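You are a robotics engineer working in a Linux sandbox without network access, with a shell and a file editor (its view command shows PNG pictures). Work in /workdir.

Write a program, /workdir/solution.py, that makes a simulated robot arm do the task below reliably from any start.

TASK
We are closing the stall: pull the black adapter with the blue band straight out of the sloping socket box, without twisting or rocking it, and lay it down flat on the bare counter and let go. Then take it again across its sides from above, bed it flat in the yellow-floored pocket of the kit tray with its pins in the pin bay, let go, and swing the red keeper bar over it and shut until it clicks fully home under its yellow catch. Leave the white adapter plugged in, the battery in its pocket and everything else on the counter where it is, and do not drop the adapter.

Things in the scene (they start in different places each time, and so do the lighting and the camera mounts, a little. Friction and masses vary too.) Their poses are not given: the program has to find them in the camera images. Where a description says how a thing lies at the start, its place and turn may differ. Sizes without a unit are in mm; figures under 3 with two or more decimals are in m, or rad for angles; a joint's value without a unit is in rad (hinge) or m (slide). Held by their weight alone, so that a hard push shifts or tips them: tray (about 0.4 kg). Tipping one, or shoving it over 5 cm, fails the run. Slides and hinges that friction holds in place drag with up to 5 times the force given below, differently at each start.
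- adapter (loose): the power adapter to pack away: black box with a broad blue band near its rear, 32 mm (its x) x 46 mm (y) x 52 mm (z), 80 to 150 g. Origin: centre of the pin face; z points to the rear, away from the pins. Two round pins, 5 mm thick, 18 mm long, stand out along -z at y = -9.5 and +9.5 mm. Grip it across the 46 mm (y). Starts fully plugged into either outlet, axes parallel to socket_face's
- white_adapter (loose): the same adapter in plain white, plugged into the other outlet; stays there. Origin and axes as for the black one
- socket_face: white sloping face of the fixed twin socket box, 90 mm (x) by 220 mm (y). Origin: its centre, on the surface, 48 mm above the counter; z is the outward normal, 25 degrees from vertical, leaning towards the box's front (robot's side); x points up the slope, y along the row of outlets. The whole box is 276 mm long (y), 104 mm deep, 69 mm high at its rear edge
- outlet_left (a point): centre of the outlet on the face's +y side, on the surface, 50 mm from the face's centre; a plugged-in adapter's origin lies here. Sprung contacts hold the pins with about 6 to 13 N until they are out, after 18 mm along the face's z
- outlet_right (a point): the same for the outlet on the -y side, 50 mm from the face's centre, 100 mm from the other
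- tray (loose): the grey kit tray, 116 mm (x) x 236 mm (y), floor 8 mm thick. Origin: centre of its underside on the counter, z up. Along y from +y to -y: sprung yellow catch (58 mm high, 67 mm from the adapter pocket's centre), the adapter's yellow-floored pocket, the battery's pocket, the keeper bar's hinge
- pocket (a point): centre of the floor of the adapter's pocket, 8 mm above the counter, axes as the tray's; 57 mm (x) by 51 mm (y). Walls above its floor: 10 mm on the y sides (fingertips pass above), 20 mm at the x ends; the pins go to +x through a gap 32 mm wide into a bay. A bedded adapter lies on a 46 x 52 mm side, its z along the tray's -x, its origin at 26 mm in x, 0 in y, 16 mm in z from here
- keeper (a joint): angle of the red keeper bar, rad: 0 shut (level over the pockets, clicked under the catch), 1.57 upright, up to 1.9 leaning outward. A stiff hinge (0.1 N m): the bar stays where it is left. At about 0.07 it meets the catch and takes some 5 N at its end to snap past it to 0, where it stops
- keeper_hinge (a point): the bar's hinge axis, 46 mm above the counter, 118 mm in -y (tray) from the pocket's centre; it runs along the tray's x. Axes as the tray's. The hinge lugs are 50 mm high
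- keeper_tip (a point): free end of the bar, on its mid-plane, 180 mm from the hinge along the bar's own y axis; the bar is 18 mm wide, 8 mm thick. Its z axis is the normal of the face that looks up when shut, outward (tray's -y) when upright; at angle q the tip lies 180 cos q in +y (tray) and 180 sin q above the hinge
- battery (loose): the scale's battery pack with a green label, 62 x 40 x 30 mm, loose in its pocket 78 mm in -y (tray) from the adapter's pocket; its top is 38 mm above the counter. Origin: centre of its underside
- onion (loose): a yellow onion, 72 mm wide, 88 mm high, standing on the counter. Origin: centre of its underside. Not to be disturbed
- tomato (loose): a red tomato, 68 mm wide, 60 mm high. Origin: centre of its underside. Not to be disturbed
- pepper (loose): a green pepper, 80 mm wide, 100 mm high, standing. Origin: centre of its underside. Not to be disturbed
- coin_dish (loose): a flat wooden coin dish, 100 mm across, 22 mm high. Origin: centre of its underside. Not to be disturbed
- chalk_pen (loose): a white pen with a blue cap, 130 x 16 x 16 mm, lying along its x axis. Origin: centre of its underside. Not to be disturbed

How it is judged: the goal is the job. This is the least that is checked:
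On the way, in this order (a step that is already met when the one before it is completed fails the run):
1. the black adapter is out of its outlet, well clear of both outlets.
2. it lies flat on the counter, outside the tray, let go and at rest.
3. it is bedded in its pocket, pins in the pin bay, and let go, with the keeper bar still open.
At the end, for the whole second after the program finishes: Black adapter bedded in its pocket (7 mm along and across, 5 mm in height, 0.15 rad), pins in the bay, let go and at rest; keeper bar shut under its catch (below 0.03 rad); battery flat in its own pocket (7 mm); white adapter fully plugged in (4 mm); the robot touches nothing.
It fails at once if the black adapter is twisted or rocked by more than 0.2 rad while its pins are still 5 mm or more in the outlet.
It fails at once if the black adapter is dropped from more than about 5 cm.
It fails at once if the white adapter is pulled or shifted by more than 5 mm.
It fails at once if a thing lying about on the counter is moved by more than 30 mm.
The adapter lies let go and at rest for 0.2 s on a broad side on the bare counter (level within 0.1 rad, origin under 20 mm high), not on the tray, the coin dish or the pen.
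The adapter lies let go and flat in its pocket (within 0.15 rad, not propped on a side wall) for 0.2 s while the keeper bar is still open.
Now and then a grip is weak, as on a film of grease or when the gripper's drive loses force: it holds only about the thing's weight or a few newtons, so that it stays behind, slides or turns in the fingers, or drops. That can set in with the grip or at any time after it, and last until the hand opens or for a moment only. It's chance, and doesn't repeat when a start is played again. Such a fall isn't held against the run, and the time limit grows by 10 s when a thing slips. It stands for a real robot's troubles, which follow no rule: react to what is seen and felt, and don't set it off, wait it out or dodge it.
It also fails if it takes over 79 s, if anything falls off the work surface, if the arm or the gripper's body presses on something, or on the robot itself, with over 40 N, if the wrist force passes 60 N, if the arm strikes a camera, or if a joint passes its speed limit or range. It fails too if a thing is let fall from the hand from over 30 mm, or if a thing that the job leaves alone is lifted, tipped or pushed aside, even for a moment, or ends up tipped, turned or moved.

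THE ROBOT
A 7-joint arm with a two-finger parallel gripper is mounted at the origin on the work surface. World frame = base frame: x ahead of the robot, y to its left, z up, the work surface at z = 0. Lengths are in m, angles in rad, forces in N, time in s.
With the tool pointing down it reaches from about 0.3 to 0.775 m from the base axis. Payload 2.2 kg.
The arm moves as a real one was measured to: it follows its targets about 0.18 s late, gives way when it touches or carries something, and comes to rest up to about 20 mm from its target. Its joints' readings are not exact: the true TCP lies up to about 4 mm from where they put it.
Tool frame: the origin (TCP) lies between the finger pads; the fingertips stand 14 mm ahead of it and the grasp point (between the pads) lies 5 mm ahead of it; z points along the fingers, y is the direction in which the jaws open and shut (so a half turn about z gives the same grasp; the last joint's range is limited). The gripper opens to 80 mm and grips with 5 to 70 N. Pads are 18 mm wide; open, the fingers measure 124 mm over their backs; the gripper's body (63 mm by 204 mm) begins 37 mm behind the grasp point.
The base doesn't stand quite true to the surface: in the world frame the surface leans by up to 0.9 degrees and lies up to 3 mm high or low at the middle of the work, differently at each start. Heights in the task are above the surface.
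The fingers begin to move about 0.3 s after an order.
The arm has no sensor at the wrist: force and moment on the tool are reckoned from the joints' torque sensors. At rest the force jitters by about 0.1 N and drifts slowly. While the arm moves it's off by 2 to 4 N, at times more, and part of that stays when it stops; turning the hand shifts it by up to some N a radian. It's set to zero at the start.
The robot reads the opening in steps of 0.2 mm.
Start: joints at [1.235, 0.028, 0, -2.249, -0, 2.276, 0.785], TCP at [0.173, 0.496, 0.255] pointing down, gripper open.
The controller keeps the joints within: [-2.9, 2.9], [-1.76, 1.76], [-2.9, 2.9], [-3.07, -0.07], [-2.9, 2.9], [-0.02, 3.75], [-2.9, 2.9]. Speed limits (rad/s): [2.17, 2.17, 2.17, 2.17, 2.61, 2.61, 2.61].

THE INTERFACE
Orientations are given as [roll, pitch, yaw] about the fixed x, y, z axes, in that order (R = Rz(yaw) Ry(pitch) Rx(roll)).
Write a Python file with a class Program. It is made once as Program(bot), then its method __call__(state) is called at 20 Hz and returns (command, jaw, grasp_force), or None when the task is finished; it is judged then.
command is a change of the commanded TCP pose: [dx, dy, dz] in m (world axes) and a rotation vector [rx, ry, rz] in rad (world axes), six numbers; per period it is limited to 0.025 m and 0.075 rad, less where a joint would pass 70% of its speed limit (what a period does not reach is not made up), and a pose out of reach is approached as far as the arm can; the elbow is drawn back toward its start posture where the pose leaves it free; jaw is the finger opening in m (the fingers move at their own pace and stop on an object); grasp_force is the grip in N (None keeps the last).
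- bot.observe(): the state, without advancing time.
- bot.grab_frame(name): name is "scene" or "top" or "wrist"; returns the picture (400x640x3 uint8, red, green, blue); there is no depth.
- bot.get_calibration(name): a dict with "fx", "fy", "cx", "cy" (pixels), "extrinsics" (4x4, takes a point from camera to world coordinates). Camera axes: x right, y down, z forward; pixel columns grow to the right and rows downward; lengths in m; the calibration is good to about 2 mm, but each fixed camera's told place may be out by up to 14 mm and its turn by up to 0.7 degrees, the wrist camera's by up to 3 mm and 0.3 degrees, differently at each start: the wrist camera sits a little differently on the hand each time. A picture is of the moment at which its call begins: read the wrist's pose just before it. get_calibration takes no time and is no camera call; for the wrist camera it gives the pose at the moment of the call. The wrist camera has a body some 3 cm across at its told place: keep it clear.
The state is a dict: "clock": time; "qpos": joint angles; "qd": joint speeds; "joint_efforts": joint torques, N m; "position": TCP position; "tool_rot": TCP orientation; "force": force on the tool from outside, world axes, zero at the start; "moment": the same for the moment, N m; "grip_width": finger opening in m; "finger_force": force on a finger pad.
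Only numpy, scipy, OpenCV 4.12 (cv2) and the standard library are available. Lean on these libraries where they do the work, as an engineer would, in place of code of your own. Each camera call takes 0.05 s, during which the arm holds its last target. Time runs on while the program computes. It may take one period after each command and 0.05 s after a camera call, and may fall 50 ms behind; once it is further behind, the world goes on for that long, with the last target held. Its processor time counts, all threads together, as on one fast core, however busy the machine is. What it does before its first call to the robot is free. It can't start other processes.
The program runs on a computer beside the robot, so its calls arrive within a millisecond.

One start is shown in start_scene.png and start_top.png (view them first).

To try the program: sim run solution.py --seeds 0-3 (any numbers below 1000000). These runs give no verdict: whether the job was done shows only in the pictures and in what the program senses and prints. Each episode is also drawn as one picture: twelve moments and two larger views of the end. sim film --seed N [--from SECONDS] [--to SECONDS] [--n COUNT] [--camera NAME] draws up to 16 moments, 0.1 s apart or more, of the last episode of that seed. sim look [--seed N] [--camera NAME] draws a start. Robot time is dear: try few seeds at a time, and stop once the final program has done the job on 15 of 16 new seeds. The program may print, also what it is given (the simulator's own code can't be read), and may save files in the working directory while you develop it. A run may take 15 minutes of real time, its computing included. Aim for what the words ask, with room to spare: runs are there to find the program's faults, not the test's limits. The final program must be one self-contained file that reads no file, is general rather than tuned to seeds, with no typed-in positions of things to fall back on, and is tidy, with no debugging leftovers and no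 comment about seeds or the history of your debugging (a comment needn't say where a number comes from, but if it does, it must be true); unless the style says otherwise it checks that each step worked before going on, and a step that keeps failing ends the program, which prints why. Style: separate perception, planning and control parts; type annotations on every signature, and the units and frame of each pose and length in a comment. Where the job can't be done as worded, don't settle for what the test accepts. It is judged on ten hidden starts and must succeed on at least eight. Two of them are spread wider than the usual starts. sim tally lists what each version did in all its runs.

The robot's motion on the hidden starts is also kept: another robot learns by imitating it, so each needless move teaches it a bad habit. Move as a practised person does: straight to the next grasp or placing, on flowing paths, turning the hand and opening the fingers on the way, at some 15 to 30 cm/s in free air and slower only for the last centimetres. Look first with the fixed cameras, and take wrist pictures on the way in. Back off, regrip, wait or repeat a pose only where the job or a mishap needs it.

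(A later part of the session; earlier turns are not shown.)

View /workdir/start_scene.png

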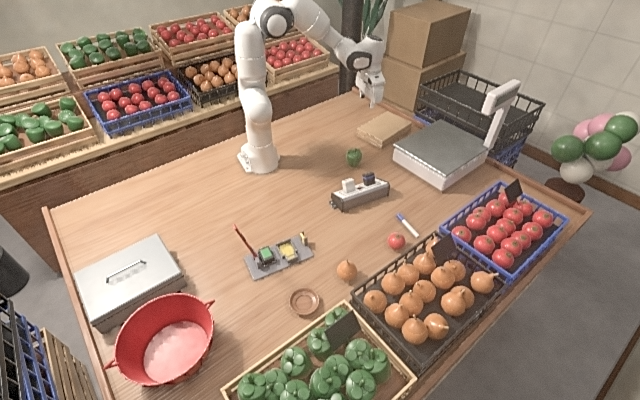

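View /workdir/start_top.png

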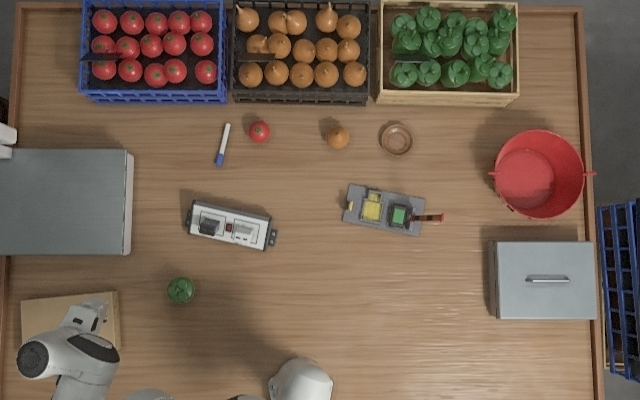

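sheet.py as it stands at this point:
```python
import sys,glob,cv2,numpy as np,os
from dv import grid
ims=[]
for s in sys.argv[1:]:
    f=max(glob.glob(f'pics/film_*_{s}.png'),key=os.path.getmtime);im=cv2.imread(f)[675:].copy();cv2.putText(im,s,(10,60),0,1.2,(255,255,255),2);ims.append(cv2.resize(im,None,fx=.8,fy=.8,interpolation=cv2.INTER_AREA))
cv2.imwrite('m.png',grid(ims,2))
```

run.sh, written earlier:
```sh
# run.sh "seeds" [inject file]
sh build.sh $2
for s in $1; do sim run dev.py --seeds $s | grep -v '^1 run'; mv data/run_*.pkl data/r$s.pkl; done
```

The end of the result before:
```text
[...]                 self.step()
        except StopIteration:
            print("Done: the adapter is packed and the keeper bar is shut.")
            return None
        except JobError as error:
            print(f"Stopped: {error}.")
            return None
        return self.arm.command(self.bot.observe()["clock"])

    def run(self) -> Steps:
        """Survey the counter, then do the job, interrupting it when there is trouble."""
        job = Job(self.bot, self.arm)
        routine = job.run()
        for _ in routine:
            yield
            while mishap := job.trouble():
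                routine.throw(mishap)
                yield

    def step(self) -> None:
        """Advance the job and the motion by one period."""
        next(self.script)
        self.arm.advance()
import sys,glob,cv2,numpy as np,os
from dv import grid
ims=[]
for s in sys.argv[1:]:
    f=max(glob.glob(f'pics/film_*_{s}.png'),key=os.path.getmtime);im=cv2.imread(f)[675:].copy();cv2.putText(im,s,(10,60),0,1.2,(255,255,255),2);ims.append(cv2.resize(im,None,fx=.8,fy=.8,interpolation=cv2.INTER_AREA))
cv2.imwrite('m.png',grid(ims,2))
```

```bash
cd /workdir && sim run solution.py --seeds 104-107 2>&1 | tail -40; python3 sheet.py 104 105 106 107
```

View /workdir/m.png

```text
seed 104: ran (27.0 s, 0.75 s of it while the program computed)
  peaks (forces smoothed over 0.04 s; joint_speed as a share of its limit): {'wrist_N': 26.01, 'joint_speed': 0.66}
  printed:
    Done: the adapter is packed and the keeper bar is shut.
seed 105: ran (25.39 s, 0.34 s of it while the program computed)
  peaks (forces smoothed over 0.04 s; joint_speed as a share of its limit): {'wrist_N': 24.57, 'joint_speed': 0.58}
  printed:
    Done: the adapter is packed and the keeper bar is shut.
seed 106: ran (28.05 s, 0.35 s of it while the program computed)
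  peaks (forces smoothed over 0.04 s; joint_speed as a share of its limit): {'wrist_N': 24.15, 'joint_speed': 0.6}
  printed:
    15.1 s: the adapter stands on a wall of the pocket
    16.1 s: the adapter stands on a wall of the pocket
    Done: the adapter is packed and the keeper bar is shut.
seed 107: ran (25.9 s, 0.4 s of it while the program computed)
  peaks (forces smoothed over 0.04 s; joint_speed as a share of its limit): {'wrist_N': 21.28, 'joint_speed': 0.67}
  printed:
    Done: the adapter is packed and the keeper bar is shut.
seed 104 drawn, picture: /workdir/pics/film_61_104.png
seed 105 drawn, picture: /workdir/pics/film_61_105.png
seed 106 drawn, picture: /workdir/pics/film_61_106.png
seed 107 drawn, picture: /workdir/pics/film_61_107.png
4 run
```

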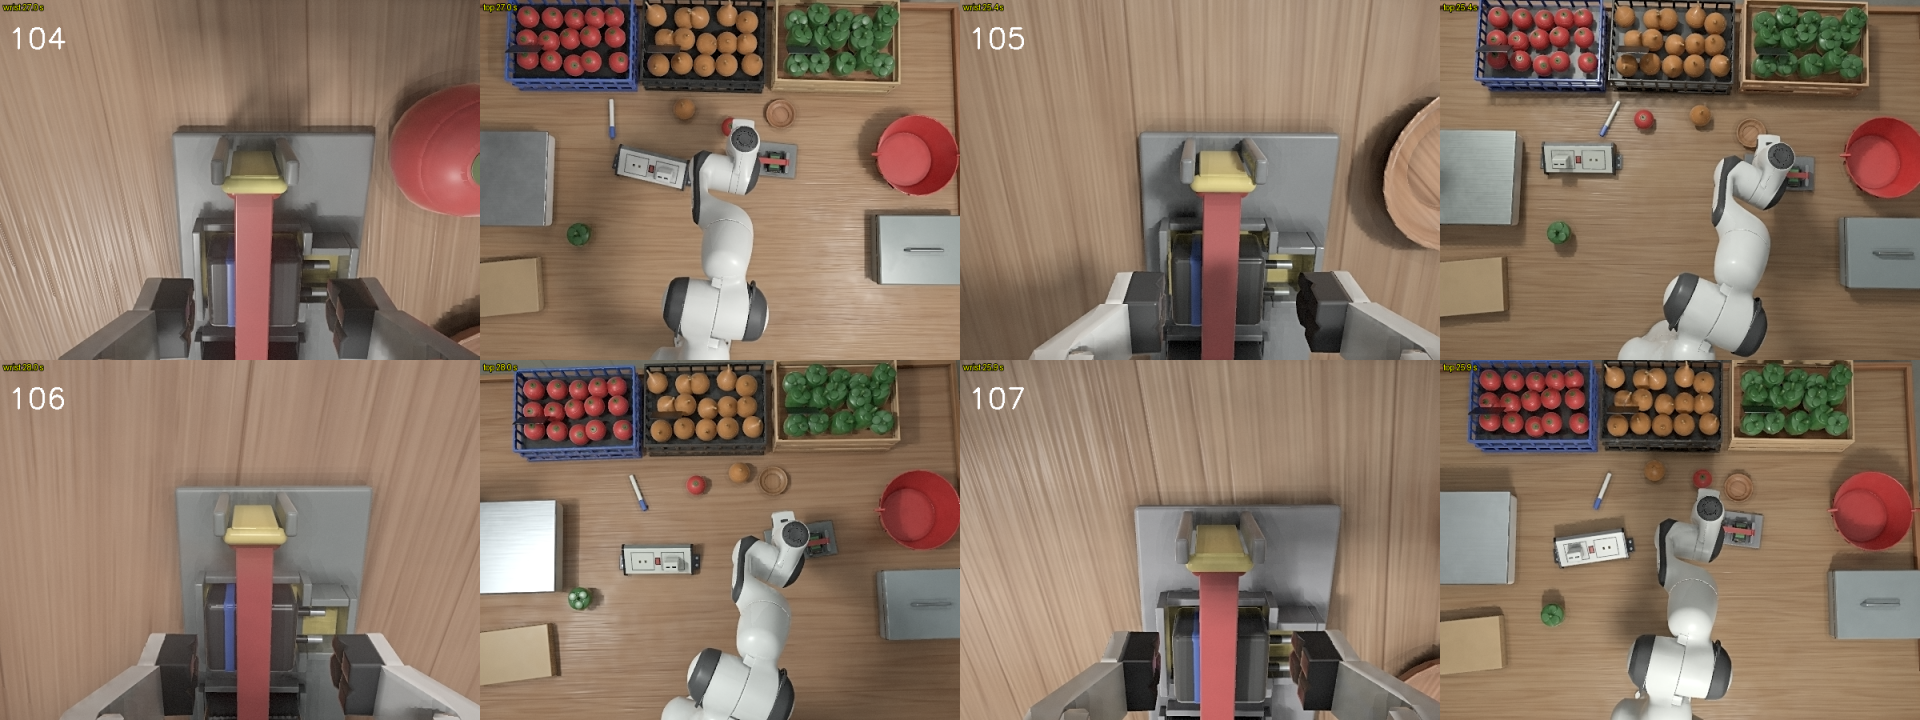

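```bash
cd /workdir && sim run solution.py --seeds 108-111 2>&1 | tail -40; python3 sheet.py 108 109 110 111
```

View /workdir/m.png

```text
seed 108: ran (25.96 s, 0.41 s of it while the program computed)
  peaks (forces smoothed over 0.04 s; joint_speed as a share of its limit): {'wrist_N': 23.51, 'joint_speed': 0.7}
  printed:
    Done: the adapter is packed and the keeper bar is shut.
seed 109: ran (25.19 s, 0.29 s of it while the program computed)
  peaks (forces smoothed over 0.04 s; joint_speed as a share of its limit): {'wrist_N': 25.62, 'joint_speed': 0.6}
  printed:
    Done: the adapter is packed and the keeper bar is shut.
seed 110: ran (26.81 s, 0.36 s of it while the program computed)
  peaks (forces smoothed over 0.04 s; joint_speed as a share of its limit): {'wrist_N': 23.48, 'joint_speed': 0.68}
  printed:
    Done: the adapter is packed and the keeper bar is shut.
seed 111: ran (25.41 s, 0.36 s of it while the program computed)
  peaks (forces smoothed over 0.04 s; joint_speed as a share of its limit): {'wrist_N': 24.29, 'joint_speed': 0.64}
  printed:
    Done: the adapter is packed and the keeper bar is shut.
seed 108 drawn, picture: /workdir/pics/film_65_108.png
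seed 109 drawn, picture: /workdir/pics/film_65_109.png
seed 110 drawn, picture: /workdir/pics/film_65_110.png
seed 111 drawn, picture: /workdir/pics/film_65_111.png
4 run
```

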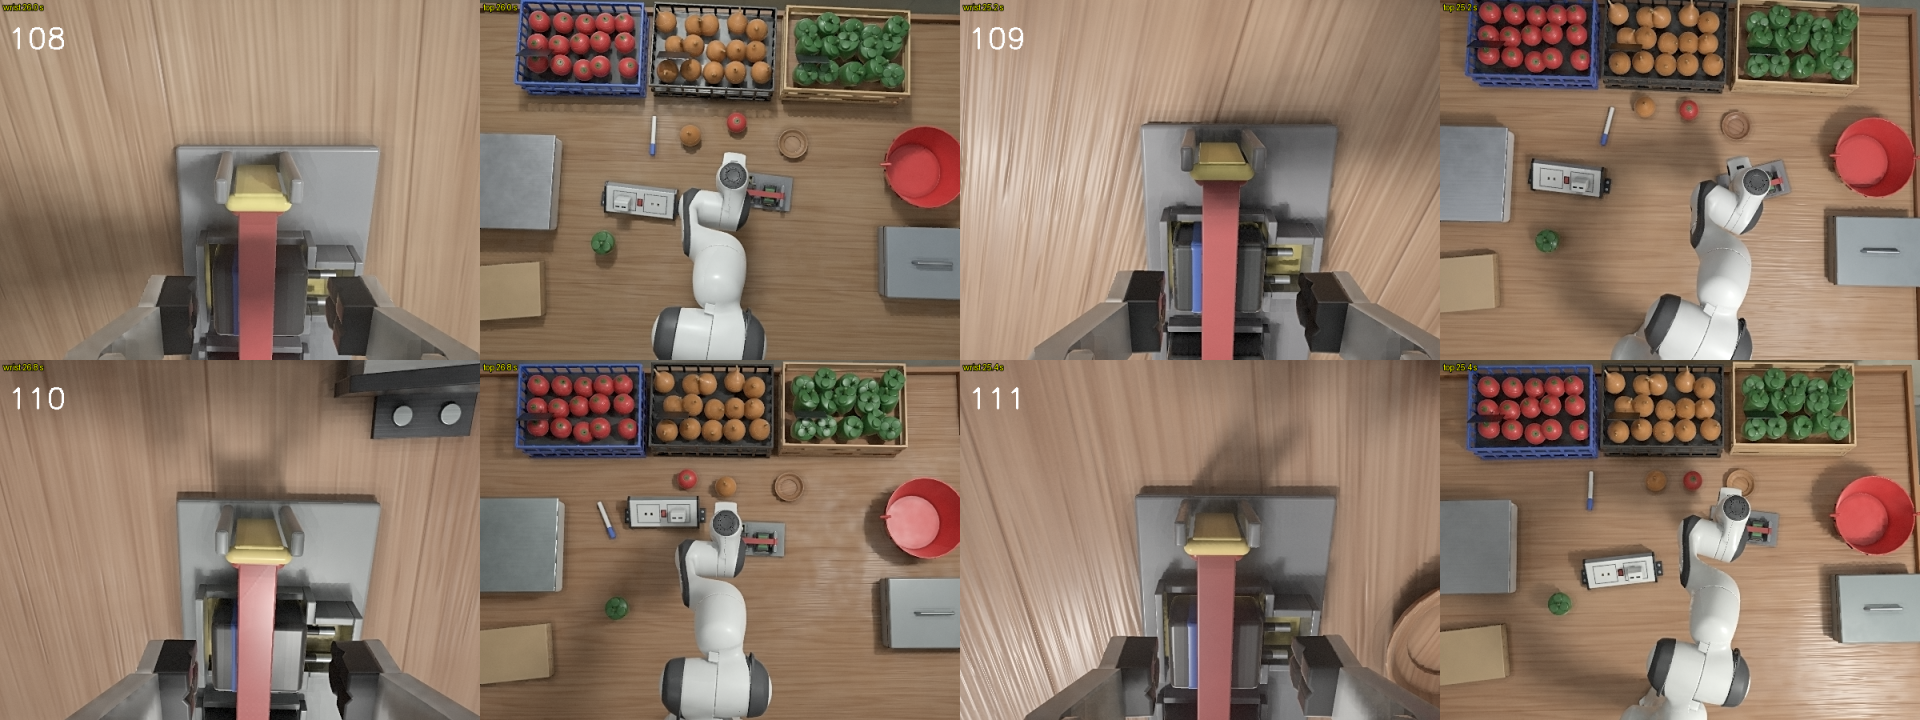

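```bash
cd /workdir && sim run solution.py --seeds 112-115 2>&1 | tail -40; python3 sheet.py 112 113 114 115
```

View /workdir/m.png

```text
seed 112: ran (25.95 s, 0.4 s of it while the program computed)
  peaks (forces smoothed over 0.04 s; joint_speed as a share of its limit): {'wrist_N': 25.88, 'joint_speed': 0.66}
  printed:
    Done: the adapter is packed and the keeper bar is shut.
seed 113: ran (25.05 s, 0.35 s of it while the program computed)
  peaks (forces smoothed over 0.04 s; joint_speed as a share of its limit): {'wrist_N': 23.56, 'joint_speed': 0.66}
  printed:
    Done: the adapter is packed and the keeper bar is shut.
seed 114: ran (41.17 s, 0.47 s of it while the program computed)
  peaks (forces smoothed over 0.04 s; joint_speed as a share of its limit): {'wrist_N': 25.14, 'joint_speed': 0.64}
  printed:
    14.8 s: the adapter stands on a wall of the pocket
    15.9 s: the adapter stands on a wall of the pocket
    18.1 s: the adapter stands on a wall of the pocket
    18.1 s: the adapter does not go into its pocket
    35.8 s: the keeper bar is not home
    Done: the adapter is packed and the keeper bar is shut.
seed 115: ran (25.41 s, 0.36 s of it while the program computed)
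  peaks (forces smoothed over 0.04 s; joint_speed as a share of its limit): {'wrist_N': 24.17, 'joint_speed': 0.58}
  printed:
    Done: the adapter is packed and the keeper bar is shut.
seed 112 drawn, picture: /workdir/pics/film_69_112.png
seed 113 drawn, picture: /workdir/pics/film_69_113.png
seed 114 drawn, picture: /workdir/pics/film_69_114.png
seed 115 drawn, picture: /workdir/pics/film_69_115.png
4 run
```

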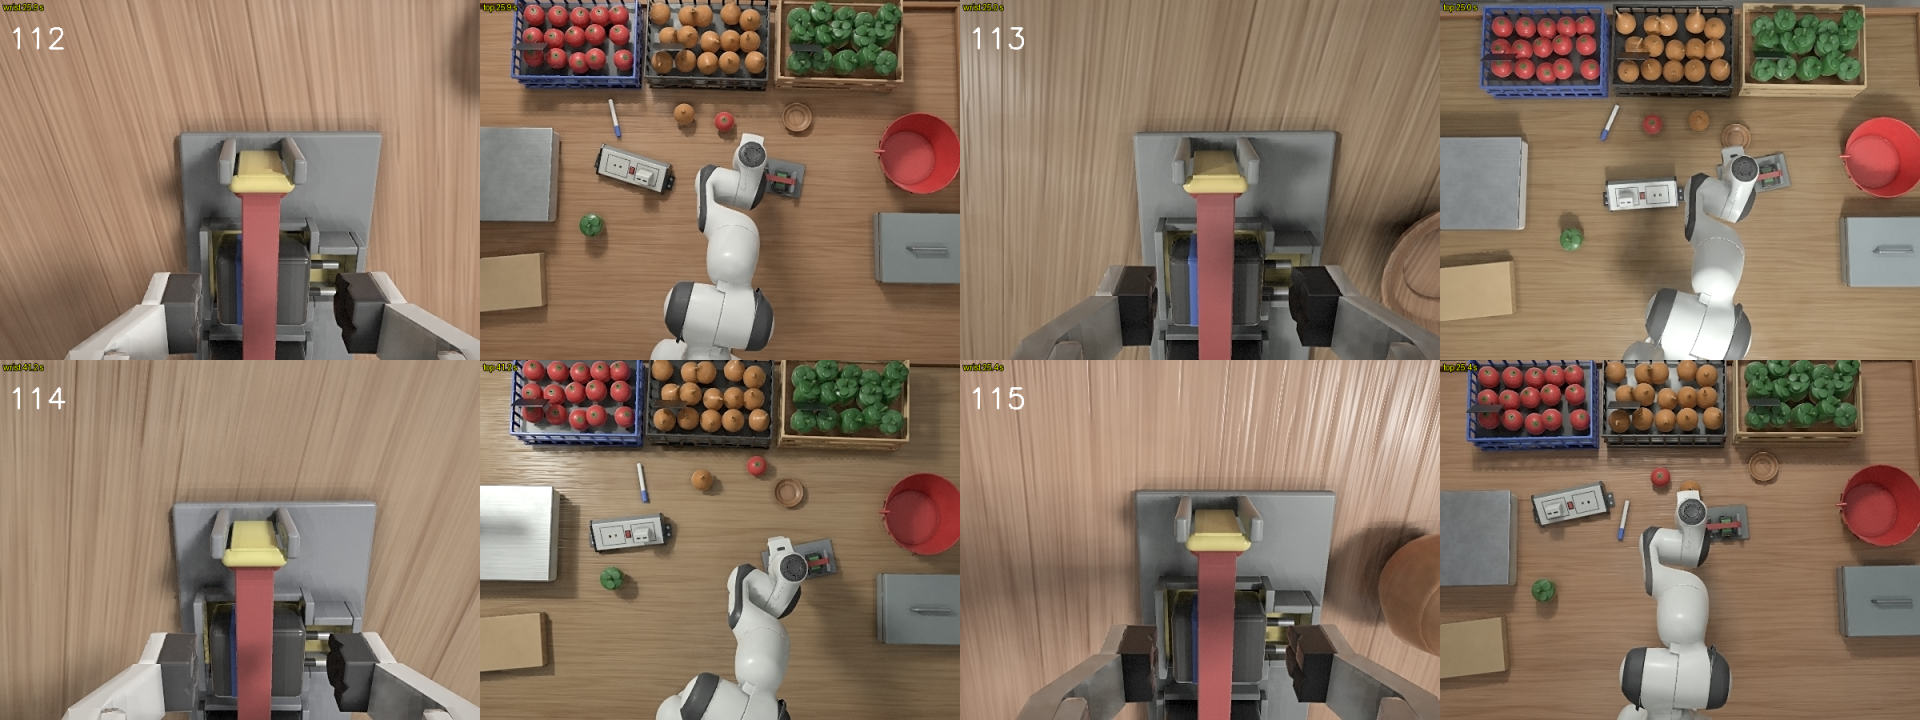

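```bash
cd /workdir && sim film --seed 114 --from 12.5 --to 18.5 --n 16 --camera wrist; cat src/z_dev.py; cat t12.py; cat ev.py; cat run.sh
```

```text
picture: /workdir/pics/part_3_114.png

# ---------------- dev harness ----------------
import pickle as _pk, time as _tm, sys as _sys
_LOG={'ticks':[],'fits':[],'views':[],'ev':[]}
_cur={}
def _wrap(name):
    f=globals()[name]
    def g(*a,**k):
        t=_tm.process_time();r=f(*a,**k);dt=(_tm.process_time()-t)*1000
        s=''
        if isinstance(r,Fit): s='sup %.2f n %d'%(r.support,r.count)
        elif name=='update_keeper': s='%.3f'%a[1].keeper
        elif name.startswith('update'):
            sc=a[1];P=sc.face if 'sock' in name else sc.pocket
            s='%s sup %.2f n %d %s %s'%(r,_LOG['fits'][-1][3],_LOG['fits'][-1][4],(P[:3,3]*1000).round(1),np.degrees(Rotation.from_matrix(P[:3,:3]).as_euler('xyz')).round(1))
        elif name in('choose_spot','keeper_angle','choose_top_grasp'): s=str(r)
        if isinstance(r,Fit):
            P=inverse(_cur['arm'].tool)@r.pose if name=='held_adapter' else r.pose
            s+=' %s zaxis %s'%((apply(P,ADAPTER_CENTRE)*1000).round(1),P[:3,2].round(3))
            _LOG['fits'].append((len(_LOG['views'])-1,'A',r.pose,r.support,r.count))
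        _LOG['ev'].append('%.2f v%d %s %dms %s'%(_cur['arm'].state['clock'],len(_LOG['views'])-1,name,dt,s));return r
    globals()[name]=g
for _n in 'bedded_adapter update_keeper update_socket update_tray held_adapter resting_adapter plugged_adapter stray_adapter choose_spot keeper_angle choose_top_grasp'.split(): _wrap(_n)
_refine=refine
def refine(view,edges,*a):
    r=_refine(view,edges,*a)
    F=_LOG['fits']
    if edges is TRAY_EDGES and F and F[-1][:2]==(len(_LOG['views'])-1,'T') and F[-1][3]>=r.support: return r
    if edges is SOCKET_EDGES or edges is TRAY_EDGES: _LOG['fits'].append((len(_LOG['views'])-1,'S' if edges is SOCKET_EDGES else 'T',r.pose,r.support,r.count))
    return r
_look=Job.look
def look(self,*a,**k):
    _cur['job']=self;v=_look(self,*a,**k);_LOG['views'].append(dict(rgb=v.rgb,camera=v.camera,hidden=v.hidden,tool=self.arm.tool,t=self.arm.state['clock'],opening=self.arm.opening,cal=self.bot.get_calibration('wrist'),held=getattr(self,'held',None)));return v
Job.look=look
_P=Program
class Program(_P):
    def __init__(s,bot):
        super().__init__(bot);_cur['arm']=s.arm;s.phase=None
    def __call__(s,st):
        try: r=super().__call__(st)
        except Exception:
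            import traceback;print(traceback.format_exc());r=None
        g=s.script.gi_frame.f_locals.get('routine') if s.script.gi_frame else None;names=[]
        while g is not None and g.gi_frame is not None: names.append(g.gi_code.co_name);g=g.gi_yieldfrom
        ph='/'.join(names[1:])
        if names[1:2]!=s.phase: s.phase=names[1:2];_LOG['ev'].append('%.2f == %s'%(st['clock'],s.phase))
        a=s.arm;_LOG['ticks'].append(dict(st=st,ph=ph,lead=a.lead.copy(),exp=next((k['tg'] for k in _LOG['ticks'][::-1] if k['tc']<=st['clock']-.19),a.target),tg=a.target.copy(),cmd=a.commanded.copy(),tc=a.clock-.05,trim=a.trim.copy(),jaw=a.jaw))
        if r is not None and 'inject' in globals(): r=inject(s,st,ph,r)
        if r is None:
            _LOG['scene']=vars(_cur['job'].scene)
            c=s.bot.get_calibration('top');_LOG['end']={n:s.bot.grab_frame(n) for n in('top','wrist','scene')}
            _pk.dump(_LOG,open('/workdir/data/run_%d.pkl'%(_tm.time()*1000),'wb'))
        return r
import pickle,sys,numpy as np,solution as S,cv2
from solution import *
from dv import *
np.set_printoptions(precision=1,suppress=True,linewidth=220);ims=[]
for s in sys.argv[1:]:
  L=pickle.load(open(f'data/r{s}.pkl','rb'));q=float(L['ev'][0].split()[-1]);sc=Scene(**L['scene']);sc.keeper=q
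  idx=[int(e.split()[1][1:]) for e in L['ev'] if 'update_tray' in e][:4];R=[]
  sc.pocket=[f for f in L['fits'] if f[0]==idx[2] and f[1]=='T'][-1][2];sc.tray_seen=False
  for i in idx:
    v=L['views'][i];w=View(v['rgb'],v['cal'],v['camera']);w.hidden=v['hidden'];A=v['tool']@v['held'] if v['held'] is not None else sc.pocket@LYING
    if i==idx[3]:sc.tray_seen=False
    update_tray(w,sc,A);R.append((sc.pocket,v))
  P=R[2][0];held=inverse(R[2][1]['tool'])@[f for f in L['fits'] if f[0]==idx[2] and f[1]=='A'][-1][2]
  K=[k for k in L['ticks'] if k['ph'].startswith('bed')];pos=lambda k:apply(inverse(P)@shift(*k['st']['position'])@turn('xyz',k['st']['tool_rot'])@held,ADAPTER_CENTRE)*1000
  a=next(k for k in K if 'touch' in k['ph'] and pos(k)[2]<26);b=[k for k in K if k['st']['grip_width']<.0465][-1];f=bedded_adapter(w,sc.pocket)
  print(s,'looks',*[(inverse(P)@r[0])[:2,3]*1000 for r in R],'held y %.1f'%(apply(held,ADAPTER_CENTRE)[1]*1000),'entry',pos(a),'release',pos(b),'seen',apply(inverse(sc.pocket)@f.pose,ADAPTER_CENTRE)*1000,'aim',apply(inverse(P)@stance_pose(a['lead'])@held,ADAPTER_CENTRE)[:2]*1000)
  c=w.project(apply(sc.pocket,[.03,0,.02])).astype(int);ims.append(draw(S,w,[(TRAY_EDGES,sc.pocket,(0,0,255)),(MARK_EDGES,f.pose,(0,255,0))],crop=(c[0]-80,c[1]-60,c[0]+80,c[1]+130),sc=3)[:570]);ims[-1]=cv2.resize(ims[-1],(480,570));cv2.putText(ims[-1],s,(5,20),0,.7,(255,255,255),2)
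cv2.imwrite('m.png',grid(ims,4))
import pickle,sys,numpy as np,cv2,solution as S
from dv import *
np.set_printoptions(precision=1,suppress=True,linewidth=200)
L=pickle.load(open(f'data/r{sys.argv[1]}.pkl','rb'))
print('\n'.join(L['ev']))
ims=[]
for i,v in enumerate(L['views']):
    V=S.View(v['rgb'],v['cal'],v['camera']);last={}
    for f in L['fits']:
        if f[0]==i:last[f[1]]=f[2]
    if i==0: continue
    im=draw(S,V,[({'S':S.SOCKET_EDGES,'T':S.TRAY_EDGES,'A':S.ADAPTER_EDGES}[k],p,(0,255,0) if k=='A' else (0,0,255)) for k,p in last.items()],sc=1,hidden=v['hidden'])
    cv2.putText(im,'v%d %.1f'%(i,v['t']),(5,20),0,.6,(255,255,255),2);ims.append(im)
cv2.imwrite('m.png',grid(ims,3))
if len(sys.argv)>2:
    a,b=float(sys.argv[2]),float(sys.argv[3])
    for k in L['ticks'][::int(sys.argv[4]) if len(sys.argv)>4 else 2]:
        st=k['st']
        if a<=st['clock']<=b:
            T=S.shift(*st['position'])@S.turn('xyz',st['tool_rot']);e=S.difference(T,S.stance_pose(k['exp']))
            print('%.2f'%st['clock'],k['ph'][-24:].ljust(24),st['position']*1000,'e',e[:3]*1000,np.degrees(e[3:]),'trim',k['trim'][:3]*1000,'F',st['force'],'w %.1f %.0f'%(st['grip_width']*1000,st['finger_force']),'qd %.1f'%np.abs(st['qd']).max())
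# run.sh "seeds" [inject file]
sh build.sh $2
for s in $1; do sim run dev.py --seeds $s | grep -v '^1 run'; mv data/run_*.pkl data/r$s.pkl; done
```

View /workdir/pics/part_3_114.png

```bash
cd /workdir && sh run.sh "114"; python3 ev.py 114 12.5 19 2
```

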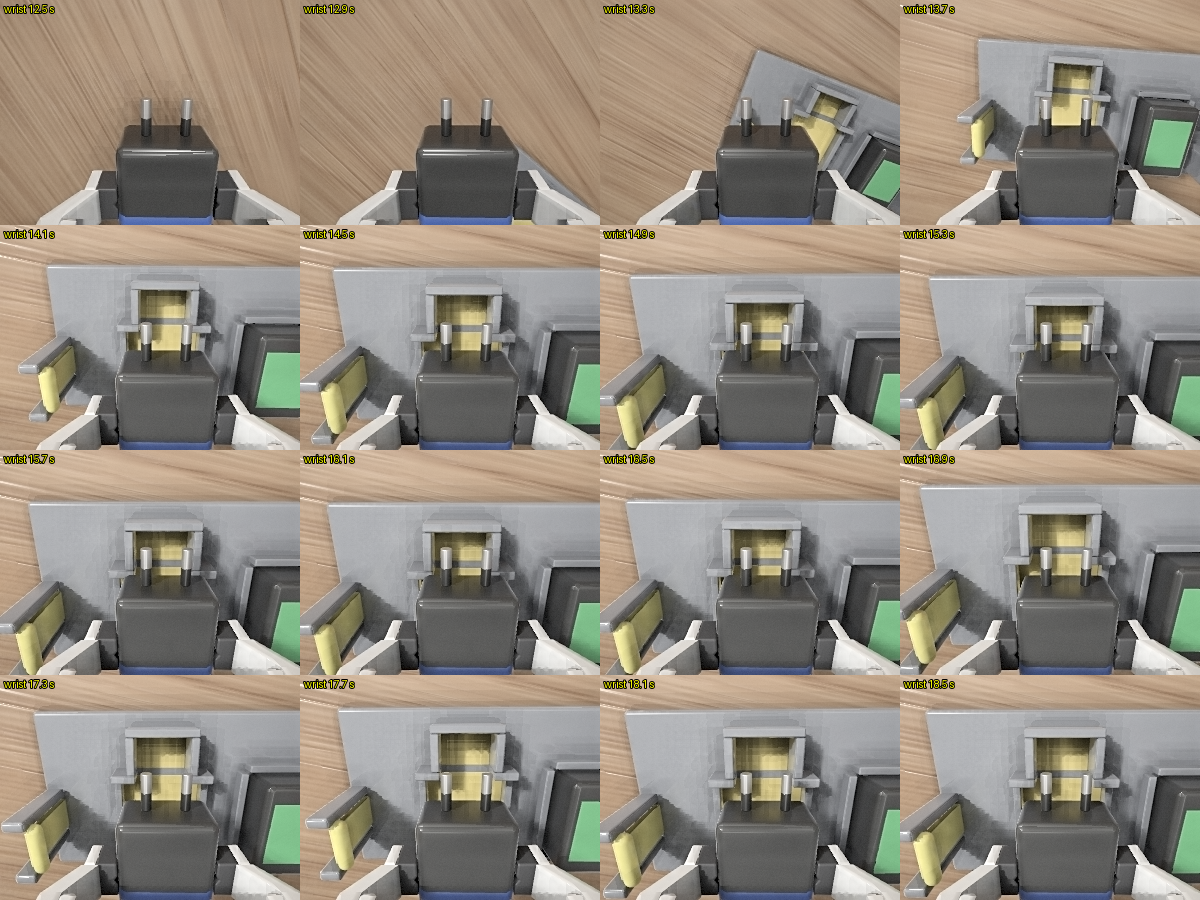

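```text
seed 114: ran (25.37 s, 0.28 s of it while the program computed)
  peaks (forces smoothed over 0.04 s; joint_speed as a share of its limit): {'wrist_N': 26.1, 'joint_speed': 0.64}
  printed:
    Done: the adapter is packed and the keeper bar is shut.
seed 114 drawn, picture: /workdir/pics/film_70_114.png
0.00 v0 keeper_angle 7ms 1.7699999999999962
0.00 == ['approach_socket']
2.12 v1 update_socket 16ms True sup 0.93 n 134 [528.8 254.   45.3] [ -2.2 -26.    6.2]
2.37 v2 update_socket 3ms True sup 0.93 n 141 [528.7 255.   44.8] [ -2.8 -26.    6.5]
2.37 == ['unplug']
2.72 v3 update_socket 0ms True sup 0.96 n 124 [527.9 256.5  45.1] [ -2.9 -25.9   6.7]
2.72 v3 plugged_adapter 11ms sup 0.89 n 114 [511.7 306.2  66. ] zaxis [-0.441 -0.003  0.898]
4.87 v4 plugged_adapter 10ms sup 0.93 n 57 [506.5 308.1  73.9] zaxis [-0.429  0.012  0.903]
5.17 v5 held_adapter 6ms sup 0.84 n 80 [-1.1 -0.2 11.5] zaxis [-0.768 -0.001 -0.641]
5.17 v5 choose_spot 15ms (array([ 0.4455972, -0.0627944,  1.16     ]), 0.1671928453835232)
5.17 == ['lay_down']
7.72 v6 held_adapter 15ms sup 0.97 n 92 [-0.6 -0.3 10.6] zaxis [-0.759  0.    -0.651]
9.42 v6 choose_top_grasp 3ms Grasp(tilt=0.0, flipped=False, opening=0.074)
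10.27 == ['take']
10.57 v7 resting_adapter 11ms sup 0.82 n 137 [451.3 -63.5  13.5] zaxis [-0.432 -0.902  0.024]
12.12 == ['bed']
13.42 v8 held_adapter 10ms sup 0.71 n 65 [ 1.  -0.2 13.2] zaxis [-1.    -0.001  0.005]
13.42 v8 update_tray 47ms True sup 0.81 n 152 [ 418.5 -265.6    6.3] [-0.2  0.1  9.9]
13.72 v9 held_adapter 13ms sup 0.76 n 69 [ 1.  -0.2 13.3] zaxis [-1.    -0.001 -0.002]
13.72 v9 update_tray 16ms True sup 0.67 n 128 [ 419.2 -265.1    5.3] [-0.5  0.2  9.8]
14.12 v10 held_adapter 10ms sup 0.76 n 69 [ 0.8 -0.2 13.4] zaxis [-1.    -0.002 -0.008]
14.12 v10 update_tray 19ms True sup 0.76 n 120 [ 419.7 -264.4    6.3] [-0.7  0.4  9.9]
16.62 v11 update_tray 51ms True sup 0.85 n 141 [ 419.4 -264.7    6.2] [-0.9  0.5  9.8]
16.62 v11 bedded_adapter 19ms sup 0.89 n 76 [ 421.2 -265.5   22.1] zaxis [-0.986 -0.164  0.028]
16.62 == ['approach_keeper']
18.07 == ['shut_keeper']
23.88 v12 update_tray 48ms True sup 0.77 n 50 [ 422.7 -270.3    6.6] [-0.8  0.4 10.2]
23.88 v12 update_keeper 3ms -0.006
23.88 == []
12.52 bed/follow               [459.3 -62.8  53. ] e [ 8.3  2.8 -5.1] [-0.  -0.2  0. ] trim [-2.5 -3.1  2.3] F [-0.6  0.8 -4.7] w 45.6 50 qd 0.6
12.62 bed/follow               [459.1 -69.5  75.8] e [ 8.8  0.6 -3.3] [ 0.1  0.  -0.1] trim [-5.2 -3.3  3.1] F [-0.7  2.5 -3.6] w 45.6 50 qd 0.7
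12.72 bed/follow               [455.6 -81.8  99.3] e [ 7.  -1.5  0.2] [ 0.2  0.1 -0.1] trim [-7.1 -2.9  2.7] F [-1.1  1.5 -2.2] w 45.6 50 qd 0.7
12.82 bed/follow               [449.  -99.8 116.9] e [ 3.1 -2.8  3.3] [ 0.2  0.  -0.1] trim [-7.8 -2.2  1.3] F [ 1.   3.3 -1. ] w 45.6 50 qd 0.4
12.92 bed/follow               [ 440.7 -122.8  125.7] e [-1.5 -3.5  4.6] [ 0.3 -0.2 -0.1] trim [-7.1 -1.2 -0.2] F [-1.1  1.7  1.4] w 45.6 50 qd 0.4
13.02 bed/follow               [ 432.6 -148.1  127.3] e [-5.6 -3.9  3.7] [ 0.1 -0.2 -0.1] trim [-5.3 -0.  -1.2] F [ 0.4  2.1 -2. ] w 45.6 50 qd 0.4
13.12 bed/follow               [ 424.  -172.   127.1] e [-10.   -2.2   3.3] [-0.1 -0.1  0.1] trim [-2.2  0.5 -2.1] F [ 0.9  0.4 -1.1] w 45.6 50 qd 0.4
13.22 bed/move/follow          [ 418.2 -194.4  127. ] e [-11.7   0.8   3.8] [-0.2 -0.1  0.2] trim [ 1.4  0.2 -3.3] F [-1.9  2.2 -2.8] w 45.6 50 qd 0.4
13.32 bed/move/follow          [ 415.9 -215.4  126. ] e [-10.1   3.6   4.4] [-0.2 -0.3  0.2] trim [ 4.2 -0.9 -4.6] F [-2.1  0.3 -1.1] w 45.6 50 qd 0.4
13.42 bed/move/follow          [ 415.6 -233.2  122.7] e [-7.2  5.2  4.2] [-0.1 -0.3  0.4] trim [ 6.1 -2.4 -5.9] F [-2.5  0.1 -0.7] w 45.6 50 qd 0.4
13.62 bed/move/follow          [ 417.  -254.7  110.2] e [-3.2  0.8 -0.4] [-0.1  0.3  0.1] trim [ 7.2 -2.7 -5.8] F [-0.9 -0.3  0.2] w 45.6 50 qd 0.3
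13.72 bed/move/follow          [ 418.3 -258.9  103. ] e [-1.6  1.6 -0.3] [-0.1  0.4  0.6] trim [ 7.5 -2.6 -5.1] F [-1.7  0.8  0.9] w 45.6 50 qd 0.3
13.87 bed/arrive/until         [ 419.5 -262.2   90.4] e [-0.3  1.7 -0.3] [-0.2  0.4  0.6] trim [ 7.6 -3.2 -4.8] F [-0.4 -0.4 -0.7] w 45.6 50 qd 0.2
13.97 bed/arrive/until         [ 419.3 -263.    82.3] e [-0.   1.6 -0.3] [-0.2  0.4  0.3] trim [ 7.6 -3.6 -4.3] F [ 0.1 -0.4 -0.5] w 45.6 50 qd 0.2
14.07 bed/arrive/until         [ 418.7 -263.5   74.5] e [ 0.1  1.2 -0.5] [-0.1  0.3  0. ] trim [ 7.5 -3.9 -4.3] F [ 0.  -1.4 -1. ] w 45.6 50 qd 0.2
14.22 bed/lower_in/move/follow [ 418.6 -264.4   65.5] e [ 0.4  0.3 -0.2] [-0.1  0.1 -0. ] trim [ 7.5 -4.  -4.1] F [-0.5 -1.4 -1.8] w 45.6 50 qd 0.1
14.32 bed/lower_in/move/follow [ 419.  -264.9   62.3] e [ 0.8 -0.2 -1.3] [-0.1 -0.  -0. ] trim [ 7.4 -4.  -4. ] F [-0.7 -2.2 -2.2] w 45.6 50 qd 0.1
14.42 bed/lower_in/move/follow [ 419.8 -264.8   60.9] e [ 1.2 -0.   0.4] [ 0.  -0.1  0. ] trim [ 7.2 -3.9 -4.1] F [-1.1 -2.7 -2.1] w 45.6 50 qd 0.1
14.52 bed/lower_in/move/follow [ 420.4 -264.1   59.9] e [1.4 0.2 0.7] [ 0.2 -0.1 -0. ] trim [ 7.  -4.  -4.3] F [-1.2 -3.1 -2. ] w 45.6 50 qd 0.1
14.62 wer_in/touch_down/follow [ 420.8 -263.5   58.2] e [1.3 0.4 1.2] [ 0.3 -0.2 -0. ] trim [ 6.8 -4.  -4.7] F [-1.5 -3.1 -2. ] w 45.6 50 qd 0.1
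14.72 wer_in/touch_down/follow [ 420.9 -263.    55.1] e [1.1 0.6 1.5] [ 0.3 -0.3 -0.1] trim [ 6.6 -4.1 -5.2] F [-0.7 -2.7 -2. ] w 45.6 50 qd 0.1
14.82 wer_in/touch_down/follow [ 420.7 -262.6   51. ] e [0.9 0.9 1.3] [ 0.3 -0.3 -0.1] trim [ 6.5 -4.3 -5.5] F [-1.5 -2.6 -1.4] w 45.6 50 qd 0.1
14.92 wer_in/touch_down/follow [ 420.6 -262.4   46.7] e [0.7 1.1 0.7] [ 0.3 -0.3 -0.1] trim [ 6.4 -4.4 -5.7] F [-1.  -1.9 -1.1] w 45.6 50 qd 0.1
15.02 wer_in/touch_down/follow [ 420.5 -262.4   42.8] e [0.7 1.1 0. ] [ 0.3 -0.3 -0.1] trim [ 6.2 -4.6 -5.6] F [-0.8 -1.8 -0.3] w 45.6 50 qd 0.1
15.12 wer_in/touch_down/follow [ 420.5 -262.6   39.5] e [ 0.6  0.9 -0.4] [ 0.3 -0.2  0. ] trim [ 6.1 -4.8 -5.5] F [-0.8 -1.3  0.4] w 45.6 50 qd 0.1
15.22 wer_in/touch_down/follow [ 420.4 -262.9   36.9] e [ 0.6  0.6 -0.5] [ 0.3 -0.2  0.2] trim [ 6.1 -4.9 -5.3] F [-0.5 -2.4  0.2] w 45.6 50 qd 0.1
15.32 bed/let_go/release/until [ 421.  -263.6   36. ] e [ 1.2 -0.1  1.1] [ 0.2 -0.3  0.3] trim [ 6.1 -4.9 -5.3] F [-1.9 -2.2  2.3] w 45.6 50 qd 0.1
15.42 bed/let_go/release/until [ 421.5 -263.9   36.1] e [ 1.6 -0.4  3.7] [ 0.1 -0.3  0.3] trim [ 6.1 -4.9 -5.3] F [-3.3 -2.3  1.1] w 45.6 50 qd 0.1
15.52 bed/let_go/release/until [ 421.5 -263.8   36.1] e [ 1.1 -0.7  0.2] [ 0.1 -0.2  0.3] trim [ 6.1 -4.9 -5.3] F [-5.1 -1.5  5.1] w 45.6 50 qd 0.1
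15.62 bed/let_go/release/until [ 421.6 -263.8   36.1] e [ 1.2 -0.6  0.2] [ 0.  -0.2  0.3] trim [ 6.1 -4.9 -5.3] F [-1.9 -2.9 -0.2] w 47.9 0 qd 0.1
15.72 bed/move/follow          [ 422.4 -263.3   36.1] e [ 2.  -0.2  0.2] [ 0.  -0.2  0.3] trim [ 5.3 -4.7 -5.4] F [-2.  -3.  -0.6] w 56.5 0 qd 0.1
15.82 bed/move/follow          [ 422.8 -262.9   36.1] e [2.4 0.2 0.2] [ 0.  -0.2  0.3] trim [ 4.6 -4.9 -5.5] F [-2.2 -3.4 -0.9] w 59.5 0 qd 0.1
15.92 bed/move/follow          [ 422.8 -262.9   36. ] e [ 2.4  0.2 -0.1] [ 0.  -0.1  0.1] trim [ 3.9 -4.9 -5.4] F [-2.3 -3.4 -0.8] w 59.9 0 qd 0.1
16.02 bed/move/follow          [ 422.5 -263.3   36. ] e [ 2.1 -0.1 -1.5] [-0.1 -0.1  0. ] trim [ 3.3 -4.9 -4.9] F [-1.8 -3.1 -0.4] w 59.9 0 qd 0.1
16.12 bed/move/follow          [ 422.6 -263.9   36.7] e [ 2.2 -0.7 -4.3] [-0.2 -0.   0. ] trim [ 2.7 -4.6 -3.4] F [-1.9 -3.  -1.4] w 59.9 0 qd 0.1
16.22 bed/move/follow          [ 423.7 -264.1   40.4] e [ 3.3 -1.  -6.5] [-0.3 -0.   0. ] trim [ 1.7 -4.3 -1.3] F [-2.4 -2.1 -2.4] w 59.9 0 qd 0.2
16.32 bed/move/follow          [ 425.8 -263.4   48.9] e [ 5.5 -1.1 -6.7] [-0.2 -0.  -0.1] trim [-0.  -4.   0.7] F [-2.7 -2.7 -2.6] w 59.9 0 qd 0.3
16.42 bed/move/follow          [ 427.6 -262.    62.5] e [ 7.5 -1.4 -4.8] [ 0.1 -0.  -0.2] trim [-2.3 -3.5  2. ] F [-1.9 -1.9 -2.4] w 59.9 0 qd 0.4
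16.52 bed/move/follow          [ 427.6 -259.6   79.8] e [ 7.8 -1.9 -1.7] [ 0.3 -0.1 -0.1] trim [-4.6 -2.9  2.4] F [-2.1 -1.4 -3.7] w 59.9 0 qd 0.5
16.62 approach_keeper/follow   [ 425.5 -256.2   98.5] e [ 6.2 -2.5  1.5] [ 0.4 -0.1  0.1] trim [-6.3 -2.2  1.8] F [-3.8 -0.7 -3.2] w 59.9 0 qd 0.6
16.82 approach_keeper/follow   [ 418.2 -247.4  130.9] e [-0.1 -1.3 10.4] [ 0.1 -0.1 -0.5] trim [-6.1 -1.6 -2. ] F [-1.7 -0.8 -1.5] w 59.9 0 qd 0.4
16.93 approach_keeper/follow   [ 415.5 -242.6  139.8] e [-2.  -2.   4.6] [ 0. -0. -1.] trim [-5.2 -1.5 -4.1] F [-1.2 -0.6 -2. ] w 59.9 0 qd 0.7
17.02 approach_keeper/follow   [ 414.9 -238.3  149. ] e [-1.9 -1.6  0.4] [ 0.   0.  -0.8] trim [-4.7 -1.  -3.4] F [-2.8 -0.6 -1.3] w 59.9 0 qd 0.8
17.12 approach_keeper/follow   [ 416.1 -236.2  158.8] e [-0.6 -0.5 -1.6] [-0.  -0.2 -0.5] trim [-4.6 -1.  -3. ] F [-2.4 -0.4 -2.2] w 53.8 0 qd 1.0
17.23 approach_keeper/follow   [ 417.1 -236.3  169.4] e [ 0.   1.2 -1.6] [-0.1 -0.5 -0.2] trim [-4.7 -1.5 -2.5] F [-2.2 -0.4 -1.1] w 45.9 0 qd 1.1
17.32 approach_keeper/follow   [ 417.8 -238.7  180.9] e [ 0.   2.  -0.3] [-0.2 -0.6 -0. ] trim [-4.7 -2.1 -2.4] F [-1.7  0.3 -2. ] w 44.3 0 qd 1.2
17.43 approach_keeper/follow   [ 418.1 -242.7  192.5] e [-0.4  1.5  1.1] [-0.2 -0.6  0.1] trim [-4.5 -2.5 -2.9] F [-0.8  0.7 -1.9] w 44.0 0 qd 1.2
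17.52 approach_keeper/follow   [ 418.3 -247.2  203.5] e [-0.8  0.4  2. ] [-0.2 -0.5  0. ] trim [-4.3 -2.6 -3.5] F [ 0.5  0.9 -2.4] w 44.0 0 qd 1.1
17.62 approach_keeper/follow   [ 418.7 -251.8  213.7] e [-1.1 -0.6  2.1] [-0.3 -0.4 -0. ] trim [-4.  -2.3 -4.1] F [-0.6  0.8 -3.2] w 44.0 0 qd 1.1
17.73 approach_keeper/follow   [ 419.5 -256.3  222.9] e [-1.  -1.4  1.4] [-0.2 -0.3 -0.2] trim [-3.7 -2.  -4.5] F [-1.2  1.1 -2.2] w 44.0 0 qd 1.1
17.82 approach_keeper/follow   [ 420.2 -262.8  230.8] e [-1.3 -1.9  0.7] [-0.5  0.  -0.4] trim [-3.3 -1.5 -4.7] F [-1.   3.7 -2.2] w 44.0 0 qd 1.1
17.93 approach_keeper/follow   [ 420.5 -271.7  237.9] e [-2.9 -0.4  2.1] [-0.8  0.3 -0.4] trim [-2.3 -1.5 -5.4] F [-4.1  3.8 -2.6] w 44.0 0 qd 1.3
18.02 approach_keeper/follow   [ 422.4 -285.2  243.9] e [-3.8  1.8  5.3] [-0.9  0.4 -0.1] trim [-1.1 -2.3 -7.2] F [-2.8  2.9 -2.1] w 44.0 0 qd 1.4
18.12 shut_keeper/move/follow  [ 425.8 -303.9  248. ] e [-3.8  2.8  8.7] [-1.   0.3  0.3] trim [-0.1 -3.2 -9.9] F [-2.2  4.2 -0.9] w 44.0 0 qd 1.4
18.23 shut_keeper/move/follow  [ 430.1 -326.   249.8] e [-3.2  2.2 10.2] [-1.1  0.3  0.4] trim [  0.8  -3.8 -12.9] F [-0.6  2.6  0.1] w 44.0 0 qd 1.2
18.32 shut_keeper/move/follow  [ 434.5 -348.8  248.1] e [-2.5  1.   8.5] [-1.   0.4  0.2] trim [  1.5  -4.  -15.3] F [-0.2  2.2 -0.6] w 44.0 0 qd 1.0
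18.43 shut_keeper/arrive/until [ 437.9 -369.6  241.5] e [-2.5 -0.2  3.3] [-0.8  0.5 -0.2] trim [  2.2  -3.8 -16.1] F [-0.7  2.   0.2] w 44.0 0 qd 0.9
18.52 shut_keeper/arrive/until [ 440.4 -386.5  229.8] e [-2.9 -0.5 -4.4] [-0.5  0.7 -0.4] trim [  3.   -3.5 -14.4] F [-1.2  2.8  0.6] w 44.0 0 qd 0.6
18.62 shut_keeper/arrive/until [ 442.3 -398.2  215.7] e [ -3.2   0.2 -12.1] [ 0.   0.9 -0.4] trim [  3.9  -3.5 -10.5] F [-1.7  2.2 -0.3] w 44.0 0 qd 0.5
18.73 shut_keeper/close/until  [ 443.9 -405.   203.9] e [ -2.9   1.2 -16.5] [ 0.5  1.1 -0.2] trim [ 4.7 -3.7 -5.4] F [-1.5  2.5  0.5] w 44.0 0 qd 0.3
18.82 shut_keeper/close/until  [ 445.6 -407.9  198.6] e [ -1.8   1.6 -16.2] [ 0.7  1.1 -0. ] trim [ 5.2 -4.2 -0.7] F [-2.5  2.   0.8] w 44.0 0 qd 0.1
18.93 shut_keeper/close/until  [ 448.1 -409.5  200.6] e [  0.6   0.8 -11.1] [0.6 0.7 0. ] trim [ 4.9 -4.4  2.3] F [-2.7  2.8 -0.2] w 44.0 0 qd 0.1
```

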